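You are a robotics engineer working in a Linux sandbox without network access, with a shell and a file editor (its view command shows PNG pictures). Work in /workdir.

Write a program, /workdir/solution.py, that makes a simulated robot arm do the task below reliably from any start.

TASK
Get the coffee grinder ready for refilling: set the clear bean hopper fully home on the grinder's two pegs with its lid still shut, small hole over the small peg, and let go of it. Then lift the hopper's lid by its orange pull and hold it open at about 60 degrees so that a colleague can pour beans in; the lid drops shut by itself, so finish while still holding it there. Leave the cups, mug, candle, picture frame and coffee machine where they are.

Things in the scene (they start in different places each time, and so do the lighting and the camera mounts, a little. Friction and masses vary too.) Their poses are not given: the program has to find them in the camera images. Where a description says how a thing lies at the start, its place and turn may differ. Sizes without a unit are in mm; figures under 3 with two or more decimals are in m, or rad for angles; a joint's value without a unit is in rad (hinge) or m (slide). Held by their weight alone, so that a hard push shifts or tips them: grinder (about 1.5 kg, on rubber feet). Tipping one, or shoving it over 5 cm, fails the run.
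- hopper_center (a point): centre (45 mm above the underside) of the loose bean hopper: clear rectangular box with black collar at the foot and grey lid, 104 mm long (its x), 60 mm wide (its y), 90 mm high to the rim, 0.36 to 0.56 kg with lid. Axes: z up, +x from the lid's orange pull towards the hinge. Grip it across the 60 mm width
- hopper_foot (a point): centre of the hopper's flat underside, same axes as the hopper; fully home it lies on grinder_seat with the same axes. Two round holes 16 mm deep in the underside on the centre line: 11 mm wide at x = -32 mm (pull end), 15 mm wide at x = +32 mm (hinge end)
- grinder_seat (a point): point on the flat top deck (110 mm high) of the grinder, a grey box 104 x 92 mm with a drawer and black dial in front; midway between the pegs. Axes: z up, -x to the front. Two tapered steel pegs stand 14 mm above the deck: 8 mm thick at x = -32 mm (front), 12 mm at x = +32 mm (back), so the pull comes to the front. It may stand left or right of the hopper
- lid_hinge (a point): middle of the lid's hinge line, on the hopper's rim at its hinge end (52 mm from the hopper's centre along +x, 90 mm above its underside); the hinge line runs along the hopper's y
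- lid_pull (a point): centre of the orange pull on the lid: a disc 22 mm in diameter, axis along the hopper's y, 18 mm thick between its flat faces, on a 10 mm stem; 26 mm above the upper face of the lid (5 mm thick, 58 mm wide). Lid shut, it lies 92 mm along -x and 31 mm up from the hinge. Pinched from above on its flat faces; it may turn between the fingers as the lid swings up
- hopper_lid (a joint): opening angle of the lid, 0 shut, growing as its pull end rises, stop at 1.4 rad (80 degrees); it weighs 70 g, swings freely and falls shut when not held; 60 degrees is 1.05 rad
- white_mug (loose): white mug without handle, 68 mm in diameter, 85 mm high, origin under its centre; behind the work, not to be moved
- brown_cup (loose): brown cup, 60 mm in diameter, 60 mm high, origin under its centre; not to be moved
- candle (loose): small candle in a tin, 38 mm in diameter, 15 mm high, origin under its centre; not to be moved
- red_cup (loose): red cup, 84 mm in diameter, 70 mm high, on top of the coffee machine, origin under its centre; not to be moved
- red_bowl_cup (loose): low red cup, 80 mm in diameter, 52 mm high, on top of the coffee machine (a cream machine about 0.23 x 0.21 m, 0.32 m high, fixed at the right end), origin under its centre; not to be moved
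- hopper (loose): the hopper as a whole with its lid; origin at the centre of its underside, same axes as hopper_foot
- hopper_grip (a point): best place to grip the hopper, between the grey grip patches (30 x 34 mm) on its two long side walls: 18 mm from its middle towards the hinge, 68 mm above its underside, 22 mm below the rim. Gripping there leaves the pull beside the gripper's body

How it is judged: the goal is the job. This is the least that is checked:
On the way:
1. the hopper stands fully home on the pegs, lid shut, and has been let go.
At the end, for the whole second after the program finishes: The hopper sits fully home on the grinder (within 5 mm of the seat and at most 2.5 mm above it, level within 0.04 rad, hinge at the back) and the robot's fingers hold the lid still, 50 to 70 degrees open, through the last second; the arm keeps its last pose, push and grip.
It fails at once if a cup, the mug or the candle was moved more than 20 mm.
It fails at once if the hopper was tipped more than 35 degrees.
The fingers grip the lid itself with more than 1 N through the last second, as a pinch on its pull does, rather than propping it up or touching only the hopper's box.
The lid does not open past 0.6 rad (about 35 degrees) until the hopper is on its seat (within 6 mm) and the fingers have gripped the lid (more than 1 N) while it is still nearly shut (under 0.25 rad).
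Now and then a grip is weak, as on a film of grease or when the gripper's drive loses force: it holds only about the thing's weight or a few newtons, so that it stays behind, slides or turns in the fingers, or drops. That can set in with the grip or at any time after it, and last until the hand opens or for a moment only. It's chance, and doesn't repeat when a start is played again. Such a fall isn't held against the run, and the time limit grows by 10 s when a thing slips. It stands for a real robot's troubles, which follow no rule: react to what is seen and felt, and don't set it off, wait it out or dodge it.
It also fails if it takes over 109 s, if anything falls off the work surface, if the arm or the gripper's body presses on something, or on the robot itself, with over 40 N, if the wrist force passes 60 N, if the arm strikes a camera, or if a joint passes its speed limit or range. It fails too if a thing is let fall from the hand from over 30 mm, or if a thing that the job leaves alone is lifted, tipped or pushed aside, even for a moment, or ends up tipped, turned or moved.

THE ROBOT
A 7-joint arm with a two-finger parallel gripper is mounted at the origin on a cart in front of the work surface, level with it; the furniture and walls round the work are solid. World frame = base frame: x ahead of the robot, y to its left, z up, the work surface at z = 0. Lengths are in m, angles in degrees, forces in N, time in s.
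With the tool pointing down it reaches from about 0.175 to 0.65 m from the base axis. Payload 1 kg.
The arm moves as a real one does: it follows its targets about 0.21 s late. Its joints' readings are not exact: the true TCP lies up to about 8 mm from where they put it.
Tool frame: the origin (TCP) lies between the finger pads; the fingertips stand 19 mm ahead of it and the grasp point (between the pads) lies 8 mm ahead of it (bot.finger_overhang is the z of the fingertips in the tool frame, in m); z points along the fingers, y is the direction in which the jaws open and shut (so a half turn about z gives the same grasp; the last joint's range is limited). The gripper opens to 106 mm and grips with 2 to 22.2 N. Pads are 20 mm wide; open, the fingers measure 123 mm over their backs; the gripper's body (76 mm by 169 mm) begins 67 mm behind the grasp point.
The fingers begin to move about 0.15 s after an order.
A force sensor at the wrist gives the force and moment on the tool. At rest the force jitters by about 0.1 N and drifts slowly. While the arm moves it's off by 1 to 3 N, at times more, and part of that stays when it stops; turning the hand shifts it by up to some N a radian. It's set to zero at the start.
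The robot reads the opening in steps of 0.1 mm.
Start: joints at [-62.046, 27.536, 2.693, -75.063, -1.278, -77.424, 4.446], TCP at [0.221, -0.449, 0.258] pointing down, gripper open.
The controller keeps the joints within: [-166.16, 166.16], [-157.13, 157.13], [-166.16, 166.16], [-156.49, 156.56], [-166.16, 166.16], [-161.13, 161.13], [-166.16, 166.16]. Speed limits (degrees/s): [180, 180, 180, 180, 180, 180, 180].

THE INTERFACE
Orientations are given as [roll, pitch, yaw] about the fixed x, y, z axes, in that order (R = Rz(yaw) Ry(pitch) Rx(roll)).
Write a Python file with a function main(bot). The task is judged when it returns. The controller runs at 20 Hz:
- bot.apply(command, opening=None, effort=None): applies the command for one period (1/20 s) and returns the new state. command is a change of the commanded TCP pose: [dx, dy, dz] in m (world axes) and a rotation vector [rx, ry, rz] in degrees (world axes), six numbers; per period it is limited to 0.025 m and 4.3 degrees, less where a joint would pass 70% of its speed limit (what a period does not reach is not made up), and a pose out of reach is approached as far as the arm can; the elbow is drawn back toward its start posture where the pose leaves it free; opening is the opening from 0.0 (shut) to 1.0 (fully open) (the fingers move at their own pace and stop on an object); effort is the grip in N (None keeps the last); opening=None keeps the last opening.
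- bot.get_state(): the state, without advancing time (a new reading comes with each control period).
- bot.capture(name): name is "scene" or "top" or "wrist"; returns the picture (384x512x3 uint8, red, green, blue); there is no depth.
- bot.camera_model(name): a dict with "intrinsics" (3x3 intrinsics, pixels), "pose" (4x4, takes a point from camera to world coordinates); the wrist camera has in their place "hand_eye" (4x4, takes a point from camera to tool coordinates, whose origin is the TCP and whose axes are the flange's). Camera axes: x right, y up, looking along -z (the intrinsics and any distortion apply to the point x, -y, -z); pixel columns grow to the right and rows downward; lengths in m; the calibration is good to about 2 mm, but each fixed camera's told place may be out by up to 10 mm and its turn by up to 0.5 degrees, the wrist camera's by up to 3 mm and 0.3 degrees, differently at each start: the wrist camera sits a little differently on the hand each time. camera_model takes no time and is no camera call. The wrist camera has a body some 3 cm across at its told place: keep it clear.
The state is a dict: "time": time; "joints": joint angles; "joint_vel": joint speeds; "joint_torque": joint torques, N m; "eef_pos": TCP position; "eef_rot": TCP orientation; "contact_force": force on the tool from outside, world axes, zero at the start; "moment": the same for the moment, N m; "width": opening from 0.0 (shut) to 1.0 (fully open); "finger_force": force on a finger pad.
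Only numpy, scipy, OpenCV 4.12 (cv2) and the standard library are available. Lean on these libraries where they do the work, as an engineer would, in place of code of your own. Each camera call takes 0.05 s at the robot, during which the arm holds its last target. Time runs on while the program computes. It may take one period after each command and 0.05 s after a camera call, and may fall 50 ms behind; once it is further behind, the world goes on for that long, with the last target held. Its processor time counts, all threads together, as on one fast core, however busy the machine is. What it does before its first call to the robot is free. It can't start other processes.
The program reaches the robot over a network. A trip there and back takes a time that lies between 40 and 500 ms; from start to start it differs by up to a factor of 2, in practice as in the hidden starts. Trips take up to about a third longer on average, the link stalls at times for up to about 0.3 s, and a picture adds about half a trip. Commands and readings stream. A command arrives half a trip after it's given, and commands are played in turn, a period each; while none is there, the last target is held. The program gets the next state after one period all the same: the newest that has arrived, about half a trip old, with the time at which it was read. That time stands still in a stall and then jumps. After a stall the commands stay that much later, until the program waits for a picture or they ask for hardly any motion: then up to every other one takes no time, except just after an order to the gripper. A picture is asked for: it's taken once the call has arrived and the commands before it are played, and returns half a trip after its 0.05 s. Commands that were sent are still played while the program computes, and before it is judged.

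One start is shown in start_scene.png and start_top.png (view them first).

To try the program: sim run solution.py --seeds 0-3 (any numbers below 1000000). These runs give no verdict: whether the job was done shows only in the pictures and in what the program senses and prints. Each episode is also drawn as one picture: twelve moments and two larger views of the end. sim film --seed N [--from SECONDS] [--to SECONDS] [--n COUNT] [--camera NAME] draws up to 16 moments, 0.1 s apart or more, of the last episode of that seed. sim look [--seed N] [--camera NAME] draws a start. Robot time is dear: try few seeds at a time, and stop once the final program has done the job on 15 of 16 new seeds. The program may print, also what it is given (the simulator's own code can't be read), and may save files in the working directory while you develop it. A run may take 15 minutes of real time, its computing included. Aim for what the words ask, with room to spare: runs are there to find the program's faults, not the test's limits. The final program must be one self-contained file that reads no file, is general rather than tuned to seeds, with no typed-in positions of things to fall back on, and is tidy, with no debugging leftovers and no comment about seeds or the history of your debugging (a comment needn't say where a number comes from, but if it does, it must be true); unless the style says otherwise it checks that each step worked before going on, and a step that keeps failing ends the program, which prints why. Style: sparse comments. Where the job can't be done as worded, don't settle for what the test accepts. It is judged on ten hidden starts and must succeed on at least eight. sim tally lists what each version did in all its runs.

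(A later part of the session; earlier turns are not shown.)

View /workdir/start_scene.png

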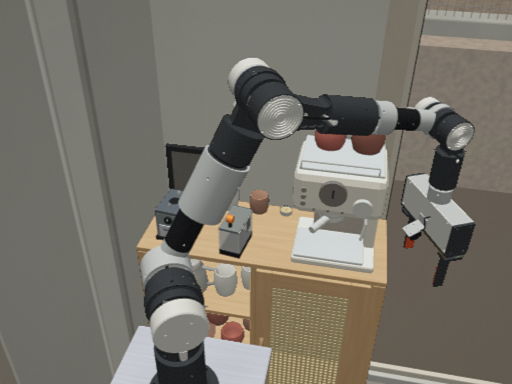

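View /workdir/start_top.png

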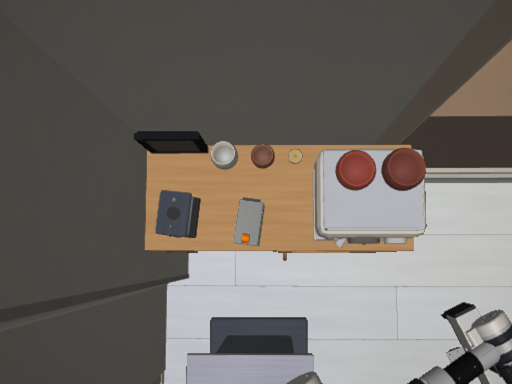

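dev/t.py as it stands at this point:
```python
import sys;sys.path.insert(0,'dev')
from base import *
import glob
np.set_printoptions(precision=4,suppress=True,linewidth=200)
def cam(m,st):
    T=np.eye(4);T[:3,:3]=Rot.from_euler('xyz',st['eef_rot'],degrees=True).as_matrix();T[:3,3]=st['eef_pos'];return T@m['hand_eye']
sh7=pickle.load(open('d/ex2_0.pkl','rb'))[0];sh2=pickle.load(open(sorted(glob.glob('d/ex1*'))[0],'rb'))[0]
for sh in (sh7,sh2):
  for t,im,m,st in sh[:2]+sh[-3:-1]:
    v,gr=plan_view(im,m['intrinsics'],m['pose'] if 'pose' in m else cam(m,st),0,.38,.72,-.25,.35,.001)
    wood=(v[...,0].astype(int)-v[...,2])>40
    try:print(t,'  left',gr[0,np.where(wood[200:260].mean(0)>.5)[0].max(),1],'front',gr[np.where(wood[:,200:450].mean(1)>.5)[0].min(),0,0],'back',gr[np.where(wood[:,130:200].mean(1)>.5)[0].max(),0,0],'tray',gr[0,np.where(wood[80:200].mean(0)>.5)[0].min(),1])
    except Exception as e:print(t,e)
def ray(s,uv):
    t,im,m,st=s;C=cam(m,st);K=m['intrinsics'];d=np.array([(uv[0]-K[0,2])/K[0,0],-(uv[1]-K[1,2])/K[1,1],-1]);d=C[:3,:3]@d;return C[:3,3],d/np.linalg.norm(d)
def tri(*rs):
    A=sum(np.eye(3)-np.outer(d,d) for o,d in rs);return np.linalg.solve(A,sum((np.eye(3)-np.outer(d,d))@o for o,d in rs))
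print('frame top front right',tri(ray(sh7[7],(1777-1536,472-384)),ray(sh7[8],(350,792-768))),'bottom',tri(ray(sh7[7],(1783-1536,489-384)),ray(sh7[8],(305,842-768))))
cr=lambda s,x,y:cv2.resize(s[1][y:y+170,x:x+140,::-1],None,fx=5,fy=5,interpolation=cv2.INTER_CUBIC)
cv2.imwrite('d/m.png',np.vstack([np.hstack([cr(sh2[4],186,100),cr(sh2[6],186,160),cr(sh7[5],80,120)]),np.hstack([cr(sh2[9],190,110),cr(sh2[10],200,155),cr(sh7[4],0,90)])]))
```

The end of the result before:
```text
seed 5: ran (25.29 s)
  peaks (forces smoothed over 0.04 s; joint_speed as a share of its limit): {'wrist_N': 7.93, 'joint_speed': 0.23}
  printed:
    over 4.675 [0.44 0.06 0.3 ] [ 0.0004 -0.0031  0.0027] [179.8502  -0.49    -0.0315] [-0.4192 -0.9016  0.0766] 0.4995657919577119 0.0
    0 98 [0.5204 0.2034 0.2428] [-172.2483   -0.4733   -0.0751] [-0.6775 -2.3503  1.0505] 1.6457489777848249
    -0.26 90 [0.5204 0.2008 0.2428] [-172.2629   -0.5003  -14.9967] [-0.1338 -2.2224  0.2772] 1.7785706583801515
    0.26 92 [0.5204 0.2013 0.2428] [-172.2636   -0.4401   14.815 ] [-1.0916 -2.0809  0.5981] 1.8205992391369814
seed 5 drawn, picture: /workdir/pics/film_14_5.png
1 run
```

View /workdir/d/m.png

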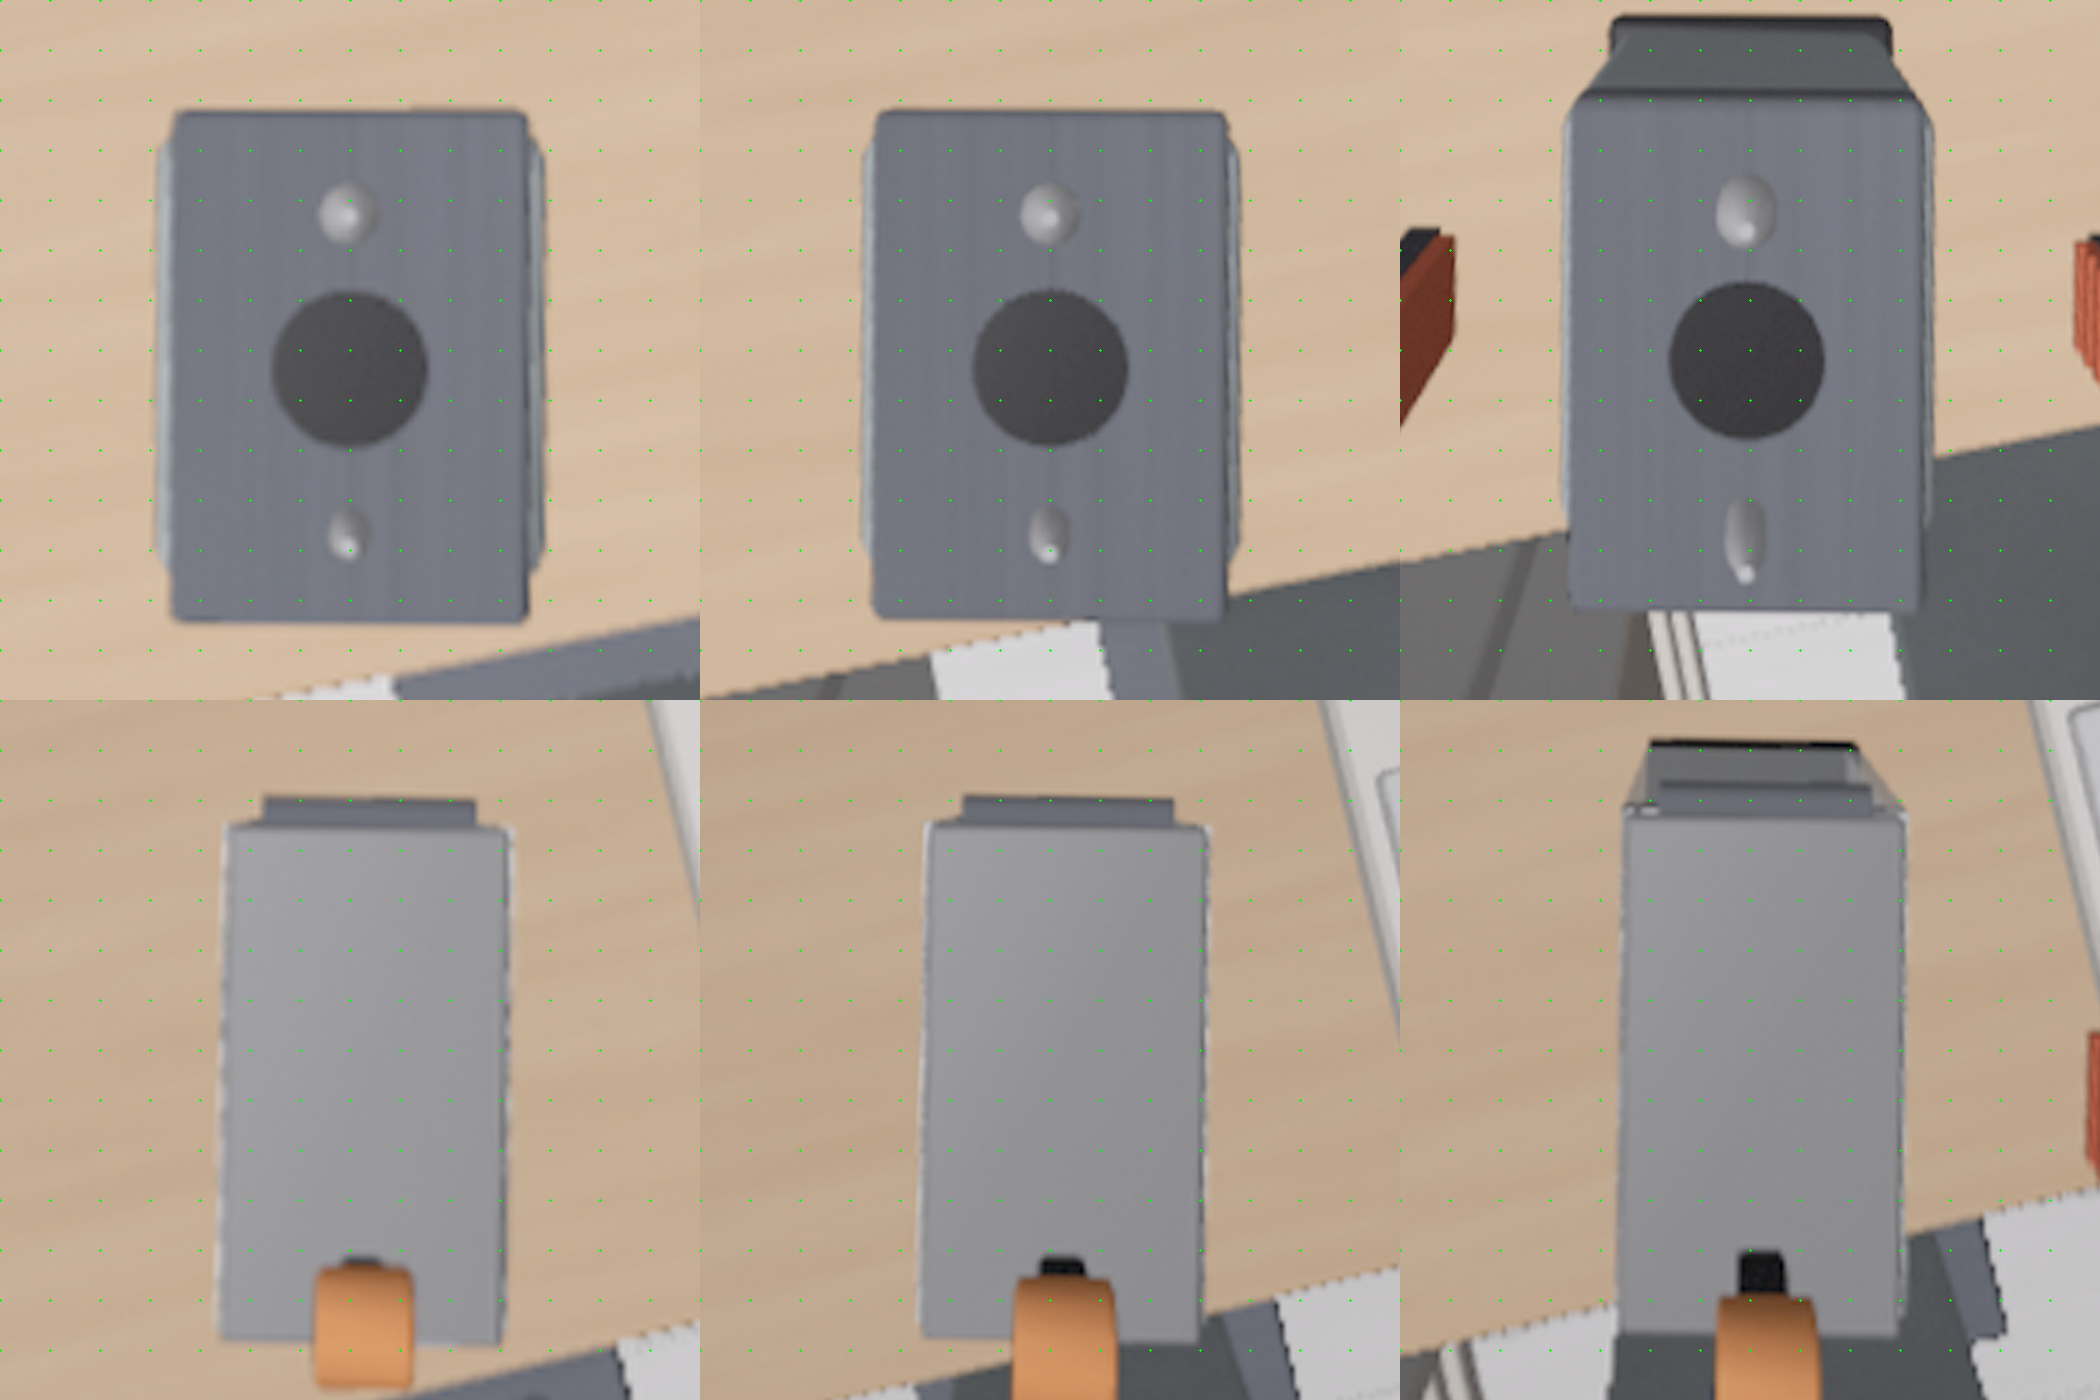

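```bash
cd /workdir; cat > dev/p1.py <<'E'
"""Seat the bean hopper on the grinder's pegs, then hold its lid open by the pull.

Poses are 4x4 matrices in the world as the arm's readings give it. The "hand" frame is the
tool frame turned half about x, so that a hand pointing down has z up, like the hopper.
"""
import cv2
import numpy as np
from scipy.optimize import least_squares
from scipy.spatial.transform import Rotation

MM = 0.001
DEG = np.pi / 180
PERIOD = 0.05

DECK_HEIGHT = 110 * MM
LID_HEIGHT = 95 * MM
HOPPER_WIDTH = 60 * MM
HINGE = np.array([52, 0, 90]) * MM
PULL = np.array([-40, 0, 121]) * MM
PULL_WIDTH = 18 * MM
GRIP = np.array([18, 0, 68]) * MM
LID_ANGLE = 60 * DEG

TOOL_TO_HAND = np.diag([1.0, -1.0, -1.0, 1.0])
FULL_OPENING = 106 * MM
TCP_ABOVE_GRASP = np.array([0, 0, 8 * MM])


class Failure(Exception):
    """A step could not be done."""


# ---------------------------------------------------------------- geometry

def pose(position=(0, 0, 0), yaw=0.0, pitch=0.0, roll=0.0):
    T = np.eye(4)
    T[:3, :3] = Rotation.from_euler("xyz", [roll, pitch, yaw]).as_matrix()
    T[:3, 3] = position
    return T


def angles(T):
    """Roll, pitch and yaw."""
    return Rotation.from_matrix(T[:3, :3]).as_euler("xyz")


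def transform(T, points):
    return np.asarray(points) @ np.swapaxes(T[..., :3, :3], -1, -2) + (
        T[:3, 3] if T.ndim == 2 else T[:, None, :3, 3])


def between(A, B):
    """Pose of B in the frame of A."""
    return np.linalg.inv(A) @ B


def raised(T, height):
    return pose([0, 0, height]) @ T


def tilt(T):
    return np.arccos(np.clip(T[2, 2], -1, 1))


# ---------------------------------------------------------------- edge models
# A model maps the camera's place in a thing's frame to the edges seen from there:
# an array of short strokes (start and end point each), in that frame.

def strokes(points):
    points = np.asarray(points, float) * MM
    middle = (points[1:] + points[:-1]) / 2
    return np.stack([middle, middle + 0.1 * np.diff(points, axis=0)], axis=1)


def line(a, b, step=3.0):
    return strokes(np.linspace(a, b, max(2, int(np.linalg.norm(np.subtract(a, b)) / step) + 1)))


def ring(x, z, radius, count):
    t = np.linspace(0, 2 * np.pi, count + 1)
    radius /= np.cos(np.pi / count)
    return strokes(np.c_[x + radius * np.cos(t), radius * np.sin(t), np.full_like(t, z)])


def roller(x, z, radius, half_length, eye):
    """Outline of a cylinder along y: its back line, its front line and its two ends."""
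    dx, dz = eye[0] / MM - x, eye[2] / MM - z
    spread = np.arccos(radius / np.hypot(dx, dz))
    t = np.arctan2(dz, dx) + np.linspace(-spread, spread, 11)
    arc = np.c_[x + radius * np.cos(t), np.zeros_like(t), z + radius * np.sin(t)]
    side = np.array([0, half_length, 0])
    return (line(arc[0] - side, arc[0] + side, 2), line(arc[-1] - side, arc[-1] + side, 2),
            strokes(arc[1:-1] + side), strokes(arc[1:-1] - side))


def grinder_edges(eye):
    edges = [ring(0, 0, 16, 36), ring(32, 0, 6, 12)]
    for s in (-1, 1):
        edges += [line([52 * s, -33, -1], [52 * s, 33, -1], 2),
                  line([-49, 36 * s, -1], [49, 36 * s, -1])]
        if eye[1] * s > -20 * MM:
            edges.append(line([-40, 40.5 * s, -12], [40, 40.5 * s, -12], 4))
    return np.concatenate(edges)


def hopper_edges(eye):
    back, _, *_ = roller(53.5, 90, 4.5, 22, eye)
    edges = [back, line([52, -27, 94.5], [52, 27, 94.5], 2), *roller(-40, 121, 11, 9, eye)]
    for s in (-1, 1):
        edges += [line([-50, 29.3 * s, 94], [50, 29.3 * s, 94]),
                  line([-52, 13 * s, 94.5], [-52, 28 * s, 94.5], 1.5),
                  line([53, 22 * s, 93], [57.5, 22 * s, 92], 1)]
    return np.concatenate(edges)


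# ---------------------------------------------------------------- vision

class View:
    """One picture and the pose of the camera that took it."""

    def __init__(self, image, intrinsics, camera, hand=None):
        self.image, self.K, self.camera, self.hand = image, np.asarray(intrinsics), camera, hand
        self.tensors = {}

    def project(self, points):
        q = (points - self.camera[:3, 3]) @ self.camera[:3, :3] * [1, -1, -1]
        return q[..., :2] / q[..., 2:] * np.diag(self.K)[:2] + self.K[:2, 2]

    def on_plane(self, pixel, z):
        ray = self.camera[:3, :3] @ (np.linalg.solve(self.K, [*pixel, 1]) * [1, -1, -1])
        return self.camera[:3, 3] + ray * (z - self.camera[2, 3]) / ray[2]

    def plan(self, z, cell):
        """The picture laid on the level plane z, as HSV, and the world point of each cell."""
        x, y = np.meshgrid(np.arange(0.3, 0.75, cell), np.arange(-0.35, 0.4, cell), indexing="ij")
        grid = np.dstack([x, y, np.full_like(x, z)])
        flat = cv2.remap(self.image, self.project(grid).astype(np.float32), None, cv2.INTER_LINEAR)
        return cv2.cvtColor(flat, cv2.COLOR_RGB2HSV), grid

    def contrast(self, pixels, normals, blur):
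        """Colour gradient along the normals."""
        if blur not in self.tensors:
            smooth = cv2.GaussianBlur(np.sqrt(self.image.astype(np.float32) * 255), None, blur)
            gx, gy = (cv2.Sobel(smooth, cv2.CV_32F, *d, scale=blur / 8) for d in ((1, 0), (0, 1)))
            self.tensors[blur] = np.dstack([(gx * gx).sum(2), (gx * gy).sum(2), (gy * gy).sum(2)])
        J = cv2.remap(self.tensors[blur], pixels.astype(np.float32), None, cv2.INTER_LINEAR)
        nx, ny = normals[..., 0], normals[..., 1]
        return np.sqrt(np.abs(J[..., 0] * nx * nx + 2 * J[..., 1] * nx * ny + J[..., 2] * ny * ny))

    def draw(self, T, edges):
        """Pixels and unit normals of the edges at pose T (or at a stack of poses)."""
        a, b = (self.project(transform(T, edges[:, i])) for i in (0, 1))
        normals = (b - a)[..., ::-1] * [1, -1]
        return a, normals / np.linalg.norm(normals, axis=-1, keepdims=True)

    def edges(self, model, T):
        return model(between(T, self.camera)[:3, 3])

    def search(self, model, poses):
        """The pose, out of many, whose edges lie best on the picture's."""
        poses = np.asarray(poses)
        edges = self.edges(model, poses[len(poses) // 2])[::2]
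        c = self.contrast(*self.draw(poses, edges), 1.5)
        return poses[np.argmax((c / (c + 6)).mean(1))]

    def fit(self, model, start, freedom):
        """Refine a pose; freedom is the expected error in x, y, z, roll, pitch, yaw.

        Returns the pose and the share of the model's edges found in the picture.
        """
        def varied(v):
            return start @ pose(v[:3], *v[:2:-1])

        v = np.zeros(6)
        for reach in (4.0, 3.0, 2.0, 1.5, 1.5):
            edges = self.edges(model, varied(v))
            pixels, normals = self.draw(varied(v), edges)
            steps = np.arange(-reach, reach + 0.01, 0.125)
            c = self.contrast(pixels[:, None] + steps[:, None] * normals[:, None],
                              normals[:, None], 0.7)
            peak = np.zeros_like(c, bool)
            peak[:, 1:-1] = (c[:, 1:-1] >= c[:, :-2]) & (c[:, 1:-1] > c[:, 2:])
            merit = peak * np.sqrt(c) * np.exp(-(steps / reach) ** 2)
            strength = (peak * c)[np.arange(len(c)), merit.argmax(1)]
            targets = pixels + steps[merit.argmax(1), None] * normals
            weights = np.sqrt(np.clip((strength - 1) / 5, 0, 1))

            def misses(v):
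                return ((self.project(transform(varied(v), edges[:, 0])) - targets) * normals).sum(1)

            def residuals(v):
                m = misses(v) / (reach / 3)
                return np.r_[weights * np.sign(m) * np.sqrt(np.log1p(m * m)), v / freedom]

            v = least_squares(residuals, v, x_scale=freedom, max_nfev=8).x
        return varied(v), np.mean((np.abs(misses(v)) < 1) & (strength > 2))


def poses_around(T, reach, step, turn, turn_step):
    shifts = np.arange(-reach, reach + step / 2, step)
    x, y = (a.ravel() for a in np.meshgrid(shifts, shifts))
    poses = []
    for yaw in np.arange(-turn, turn + turn_step / 2, turn_step):
        stack = np.tile(T @ pose(yaw=yaw), (len(x), 1, 1))
        stack[:, :2, 3] += np.c_[x, y]
        poses.append(stack)
    return np.concatenate(poses)


def is_wood(hsv):
    return (hsv[..., 0] > 8) & (hsv[..., 0] < 26) & (hsv[..., 1] > 60)


def free_strip(view):
    """Right and left end (y) of the bare worktop, between the coffee machine and the wall."""
    hsv, grid = view.plan(0.0, MM)
    count, labels, stats, _ = cv2.connectedComponentsWithStats(is_wood(hsv).astype(np.uint8))
    if count < 2:
        raise Failure("the worktop is not in sight")
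    top = labels == 1 + np.argmax(stats[1:, cv2.CC_STAT_AREA])
    depth = top.sum(0)
    columns = np.flatnonzero(depth > 0.3 * depth.max())
    return grid[0, columns[0], 1], grid[0, columns[-1], 1]


def spot_grinder(view):
    """Rough pose of the deck, from above: a dark box with wood round it."""
    cell = 2 * MM
    hsv, grid = view.plan(DECK_HEIGHT, cell)
    wood = is_wood(hsv)
    dark = (~wood & (hsv[..., 2] < 0.7 * np.median(hsv[..., 2][wood]))).astype(np.float32)

    def box(length, width, yaw):
        corners = cv2.boxPoints(((40, 40), (width / cell, length / cell), -yaw / DEG))
        return cv2.fillConvexPoly(np.zeros((81, 81), np.float32), np.int32(corners.round()), 1)

    best, found = 0.9, None
    for yaw in np.arange(-45, 46, 3) * DEG:
        inner = box(104 * MM, 84 * MM, yaw)
        rim = box(132 * MM, 120 * MM, yaw) - box(108 * MM, 96 * MM, yaw)
        score = (cv2.filter2D(dark, -1, inner / inner.sum())
                 + cv2.filter2D(wood.astype(np.float32), -1, rim / rim.sum()) / 2)
        if score.max() > best:
            best, found = score.max(), pose(grid.reshape(-1, 3)[score.argmax()], yaw)
    if found is None:
        raise Failure("the grinder is not in sight")
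    return found


def spot_pull(view):
    """Pixel at the middle of the orange pull, or None."""
    hsv = cv2.cvtColor(view.image, cv2.COLOR_RGB2HSV)
    orange = (hsv[..., 0] > 8) & (hsv[..., 0] < 20) & (hsv[..., 1] > 150) & (hsv[..., 2] > 70)
    orange = cv2.morphologyEx(orange.astype(np.uint8), cv2.MORPH_OPEN, np.ones((5, 5)))
    count, _, stats, centres = cv2.connectedComponentsWithStats(orange)
    return centres[1 + np.argmax(stats[1:, cv2.CC_STAT_AREA])] if count > 1 else None


STANDING = np.array([10 * MM, 10 * MM, 5 * MM, 0.3 * DEG, 0.3 * DEG, 5 * DEG])
LOOSE = np.array([10 * MM, 10 * MM, 10 * MM, 8 * DEG, 8 * DEG, 5 * DEG])


def find_grinder(view, guess, reach):
    start = view.search(grinder_edges, poses_around(guess, reach, 2 * MM, 9 * DEG, 3 * DEG))
    return view.fit(grinder_edges, start, STANDING)


def find_hopper(view, height, freedom=STANDING):
    """Pose of a hopper standing at about the given height, and the quality of the fit."""
    pixel = spot_pull(view)
    if pixel is None:
        return None, 0.0
    pull = view.on_plane(pixel, height + PULL[2])
    poses = [poses_around(pose(pull, yaw) @ pose(-PULL), 4 * MM, 2 * MM, 0, 1)
             for yaw in np.arange(-70, 71, 2) * DEG]
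    return view.fit(hopper_edges, view.search(hopper_edges, np.concatenate(poses)), freedom)
E
cat > dev/t3.py <<'E'
import sys;sys.path.insert(0,'dev')
from p1 import *
import glob,pickle,time
np.set_printoptions(precision=1,suppress=True,linewidth=200)
def mk(s):
    t,im,m,st=s
    if 'pose' in m:return View(im,m['intrinsics'],m['pose'])
    T=pose(st['eef_pos'],*np.radians(st['eef_rot'])[::-1]);return View(im,m['intrinsics'],T@m['hand_eye'],T@TOOL_TO_HAND)
def f(T):return np.r_[T[:3,3]/MM,angles(T)/DEG]
def ov(v,model,T,n=170):
    px,_=v.draw(T,v.edges(model,T));c=np.clip(px.mean(0).astype(int)-n//2,0,[512-n,384-n]);k=680//n
    im=cv2.resize(v.image[c[1]:c[1]+n,c[0]:c[0]+n,::-1],(n*k,n*k),interpolation=cv2.INTER_CUBIC)
    for p in px:cv2.circle(im,tuple(np.round((p-c+.5)*k-.5).astype(int).tolist()),1,(0,255,0),-1)
    return cv2.resize(im,(680,680))
if __name__=='__main__':
  for fn in sorted(glob.glob('d/top_*')):
    im,m,w=pickle.load(open(fn,'rb'));v=View(im,m['intrinsics'],m['pose']);print(f(spot_grinder(v)),np.array(free_strip(v))/MM)
  out=[]
  for fn,gi,hi in ((sorted(glob.glob('d/ex1*'))[0],(1,2,3,4,5,6),(1,7,8,9,10)),('d/ex2_0.pkl',(1,2,4),(1,8))):
    sh=pickle.load(open(fn,'rb'))[0];g=spot_grinder(mk(sh[0]));print(f(g),np.array(free_strip(mk(sh[1])))/MM)
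    for i in gi:
        v=mk(sh[i]);t=time.process_time();T,q=find_grinder(v,g,.024);print('g',sh[i][0],f(T),round(q,2),round(time.process_time()-t,2))
        if i in(1,4):out.append(ov(v,grinder_edges,T))
    for i in hi:
        v=mk(sh[i]);t=time.process_time();T,q=find_hopper(v,0);print('h',sh[i][0],f(T),round(q,2),round(time.process_time()-t,2),f(find_hopper(v,0,LOOSE)[0]))
        if i in(1,9,10,8):out.append(ov(v,hopper_edges,T))
  cv2.imwrite('d/m.png',np.vstack([np.hstack(out[i:i+3]) for i in (0,3,6)]))
E
python3 dev/t3.py
```

View /workdir/d/m.png

```text
[476.  42. 110.   0.   0.  12.] [-156.  285.]
[512. -48. 110.   0.   0.   9.] [-167.  276.]
[500.  36. 110.   0.   0.  -9.] [-160.  281.]
[494. -64. 110.   0.   0.  12.] [-159.  282.]
[482. -66. 110.   0.   0.   0.] [-182.  262.]
[516. 192. 110.   0.   0.  -9.] [-159.  284.]
[518. 184. 110.   0.   0. -12.] [-157.  284.]
[538. 164. 110.   0.   0.   9.] [-179.  267.]
[522. 124. 110.   0.   0.  -9.] [-166.  265.]
g over [506.9 124.  109.    0.2   0.1 -11.9] 0.99 0.13
g g0.27_-0.03 [508.3 124.6 110.2  -0.1  -0.3 -12. ] 0.92 0.13
g g0.27_0.018 [508.8 125.  109.8  -0.2  -0.8 -12.1] 0.88 0.12
g g0.19_-0.03 [508.1 124.6 108.5  -0.1  -0.2 -11.9] 0.94 0.11
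g g0.19_0.018 [509.3 125.  109.1  -0.2  -0.6 -12.1] 0.9 0.13
g g0.15_0.018 [509.7 125.1 108.8  -0.1   0.2 -12. ] 0.79 0.12
h over [502.  -66.9   1.8  -0.5   0.2 -14.2] 0.89 0.08 [499.  -67.5   2.7  -1.5   2.1 -14.8]
h h0.25_-0.03 [503.  -68.5  -2.5  -0.2   0.2 -14.6] 0.85 0.08 [499.  -68.5  -4.4  -0.8   2.5 -14.5]
h h0.25_0.018 [503.2 -68.3  -4.6  -0.3   0.5 -14.5] 0.89 0.08 [498.3 -67.7  -6.1  -0.6   2.9 -14.4]
h h0.17_-0.03 [503.3 -68.8  -5.3  -0.5   0.1 -14.5] 0.8 0.08 [499.6 -68.5  -5.2  -0.8   2.2 -14.3]
h h0.17_0.018 [503.7 -67.6  -3.7  -0.1   0.6 -14.5] 0.92 0.08 [502.4 -67.5  -4.3  -0.2   1.3 -14.5]
[500.  38. 110.   0.   0.  -9.] [-170.  267.]
g over [494.7  41.6 111.3   0.1  -0.   -7.8] 0.87 0.12
g r0.255 [495.8  38.6 111.1   0.4  -0.3  -8.3] 0.8 0.14
g r0.235 [492.1  41.6 108.6  -0.4   0.   -8.1] 0.83 0.15
h over [476.3 155.    3.7  -0.3   0.1   6.6] 0.84 0.09 [469.6 154.2   3.4  -0.3   4.6   7.8]
h left [478.2 158.3   0.4  -0.1   0.4   6.9] 0.94 0.08 [475.1 157.6  -1.1  -0.2   2.1   7. ]
```

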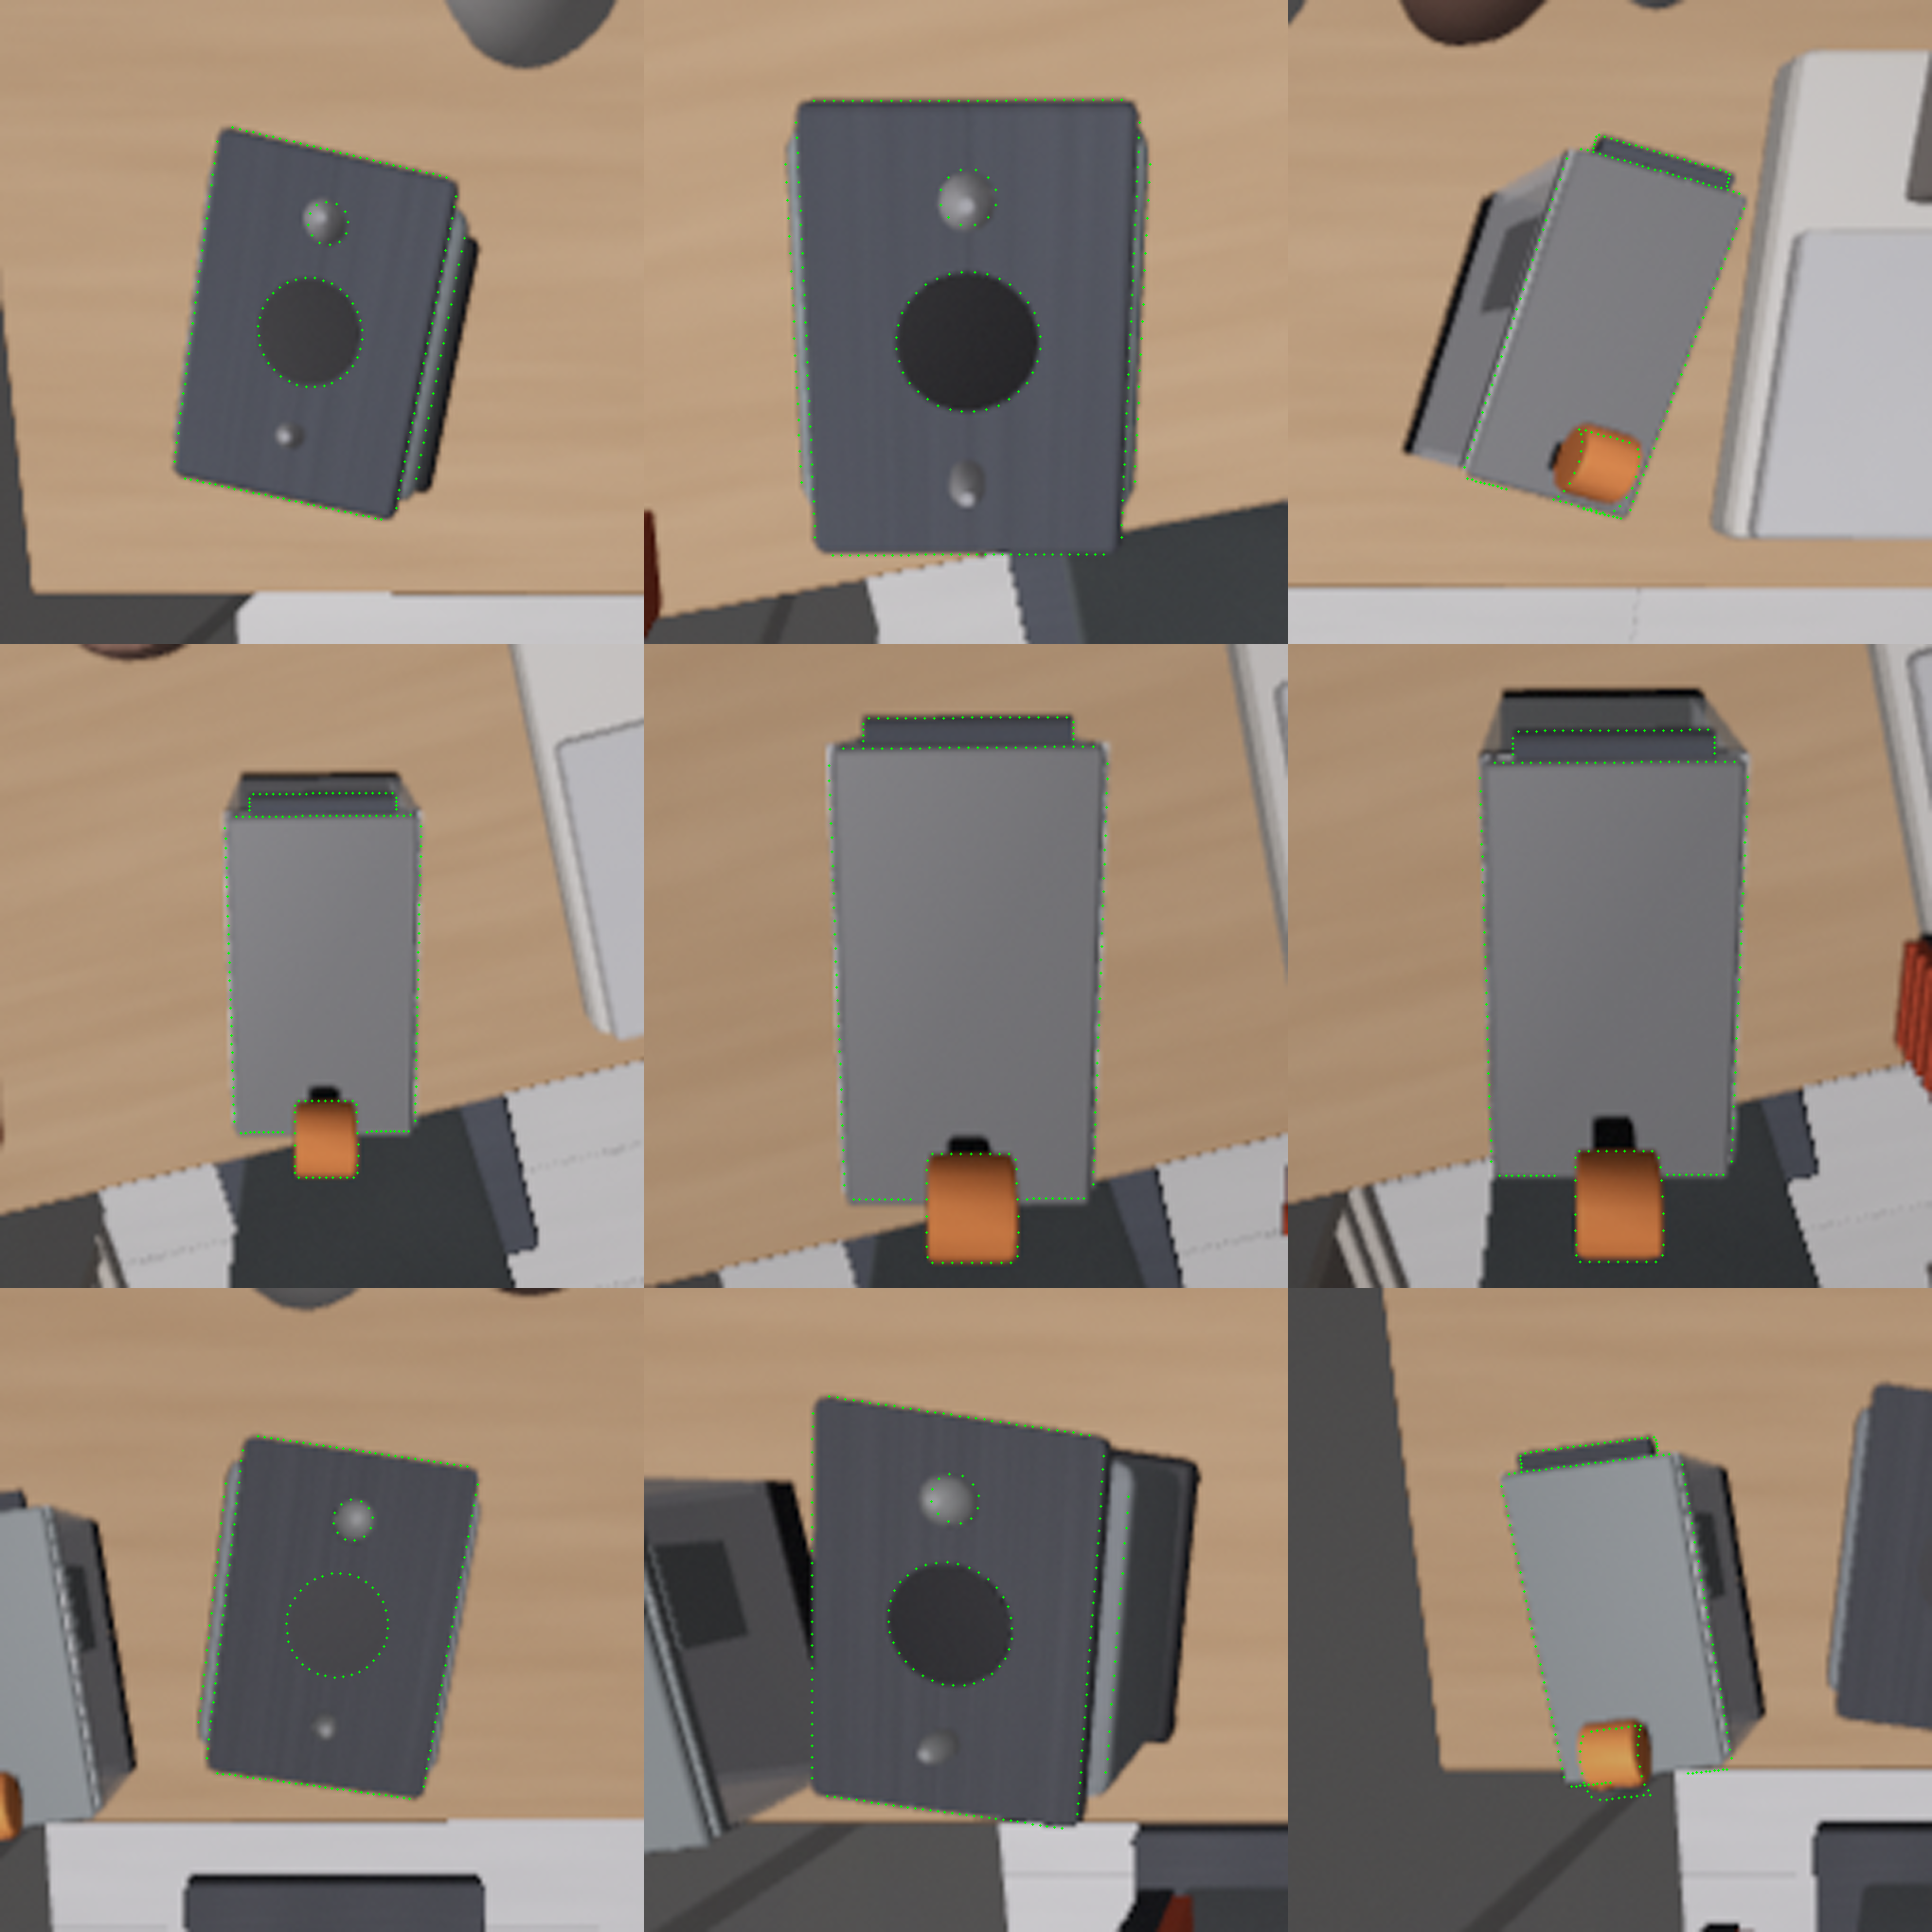

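```bash
cd /workdir; cat > dev/t4.py <<'E'
exec(open('dev/t3.py').read().split("if __name__")[0])
sh=pickle.load(open(sorted(glob.glob('d/ex1*'))[0],'rb'))[0];s7=pickle.load(open('d/ex2_0.pkl','rb'))[0]
views=[mk(sh[i]) for i in (7,8,9,10)]+[mk(s7[8])]
def model(p):
    def m(eye):
        back=roller(p[0],p[1],p[2],p[3],eye)[0]
        e=[back,line([p[4],-27,94.5],[p[4],27,94.5],2),*roller(-40,121,11,9,eye)]
        for s in(-1,1):e+=[line([-50,p[5]*s,94],[50,p[5]*s,94]),line([p[6],13*s,94.5],[p[6],28*s,94.5],1.5)]
        return np.concatenate(e)
    return m
p=np.array([52,91,4,22,50,29.3,-52.]);p0=p.copy()
Ts=[v.fit(model(p),find_hopper(v,0)[0],STANDING)[0] for v in views]
for it in range(4):
    tg=[]
    for v,T in zip(views,Ts):
        px,n=v.draw(T,v.edges(model(p),T));st=np.arange(-2,2.01,.1);c=v.contrast(px[:,None]+st[:,None]*n[:,None],n[:,None],.7);tg.append((px+st[c.argmax(1),None]*n,n,c.max(1)>3))
    def poses(x):return [pose(T[:3,3]*[1,1,0]+np.r_[x[7+3*i:9+3*i],x[-1-(i==4)]]*MM,angles(T)[2]+x[9+3*i]*DEG) for i,T in enumerate(Ts)]
    def res(x):
        q=x[:7].copy();q[3]=22
        return np.concatenate([((v.draw(T,v.edges(model(q),T))[0]-t)*n).sum(1)*w for v,T,(t,n,w) in zip(views,poses(x),tg)]+[(x[:7]-p0)*.2])
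    r=least_squares(res,np.r_[p,np.zeros(17)],loss='cauchy',f_scale=.4);p=r.x[:7];p[3]=22;Ts=poses(r.x);print(p,[f(T) for T in Ts],np.median(abs(r.fun)))
E
python3 dev/t4.py
```

```text
[ 53.3  91.3   5.5  22.   51.8  29.3 -53.5] [array([503.5, -68.3,  -5.2,   0. ,   0. , -14.7]), array([504. , -68.1,  -5.2,   0. ,   0. , -14.6]), array([503.8, -68.1,  -5.2,   0. ,   0. , -14.6]), array([504.3, -67.7,  -5.2,   0. ,   0. , -14.5]), array([478.5, 158.4,  -1.8,   0. ,   0. ,   6.9])] 0.22423021702140272
[ 53.5  90.6   5.3  22.   51.9  29.3 -53.5] [array([503.4, -68.3,  -5.3,   0. ,   0. , -14.7]), array([504. , -68.1,  -5.3,   0. ,   0. , -14.7]), array([503.7, -68. ,  -5.3,   0. ,   0. , -14.6]), array([504.2, -67.7,  -5.3,   0. ,   0. , -14.5]), array([478.3, 158.4,  -2.1,   0. ,   0. ,   6.9])] 0.22917227917236088
[ 53.8  90.5   5.2  22.   52.   29.4 -53.5] [array([503.3, -68.3,  -5.5,   0. ,   0. , -14.7]), array([503.9, -68.1,  -5.5,   0. ,   0. , -14.6]), array([503.6, -68. ,  -5.5,   0. ,   0. , -14.6]), array([504. , -67.7,  -5.5,   0. ,   0. , -14.5]), array([478.1, 158.4,  -2.4,   0. ,   0. ,   6.9])] 0.21702050835505793
[ 53.7  90.6   5.2  22.   51.9  29.4 -53.5] [array([503.4, -68.3,  -5.4,   0. ,   0. , -14.7]), array([504. , -68.2,  -5.4,   0. ,   0. , -14.6]), array([503.7, -68. ,  -5.4,   0. ,   0. , -14.6]), array([504.1, -67.7,  -5.4,   0. ,   0. , -14.5]), array([478.2, 158.4,  -2.2,   0. ,   0. ,   6.9])] 0.20924595990447167
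```

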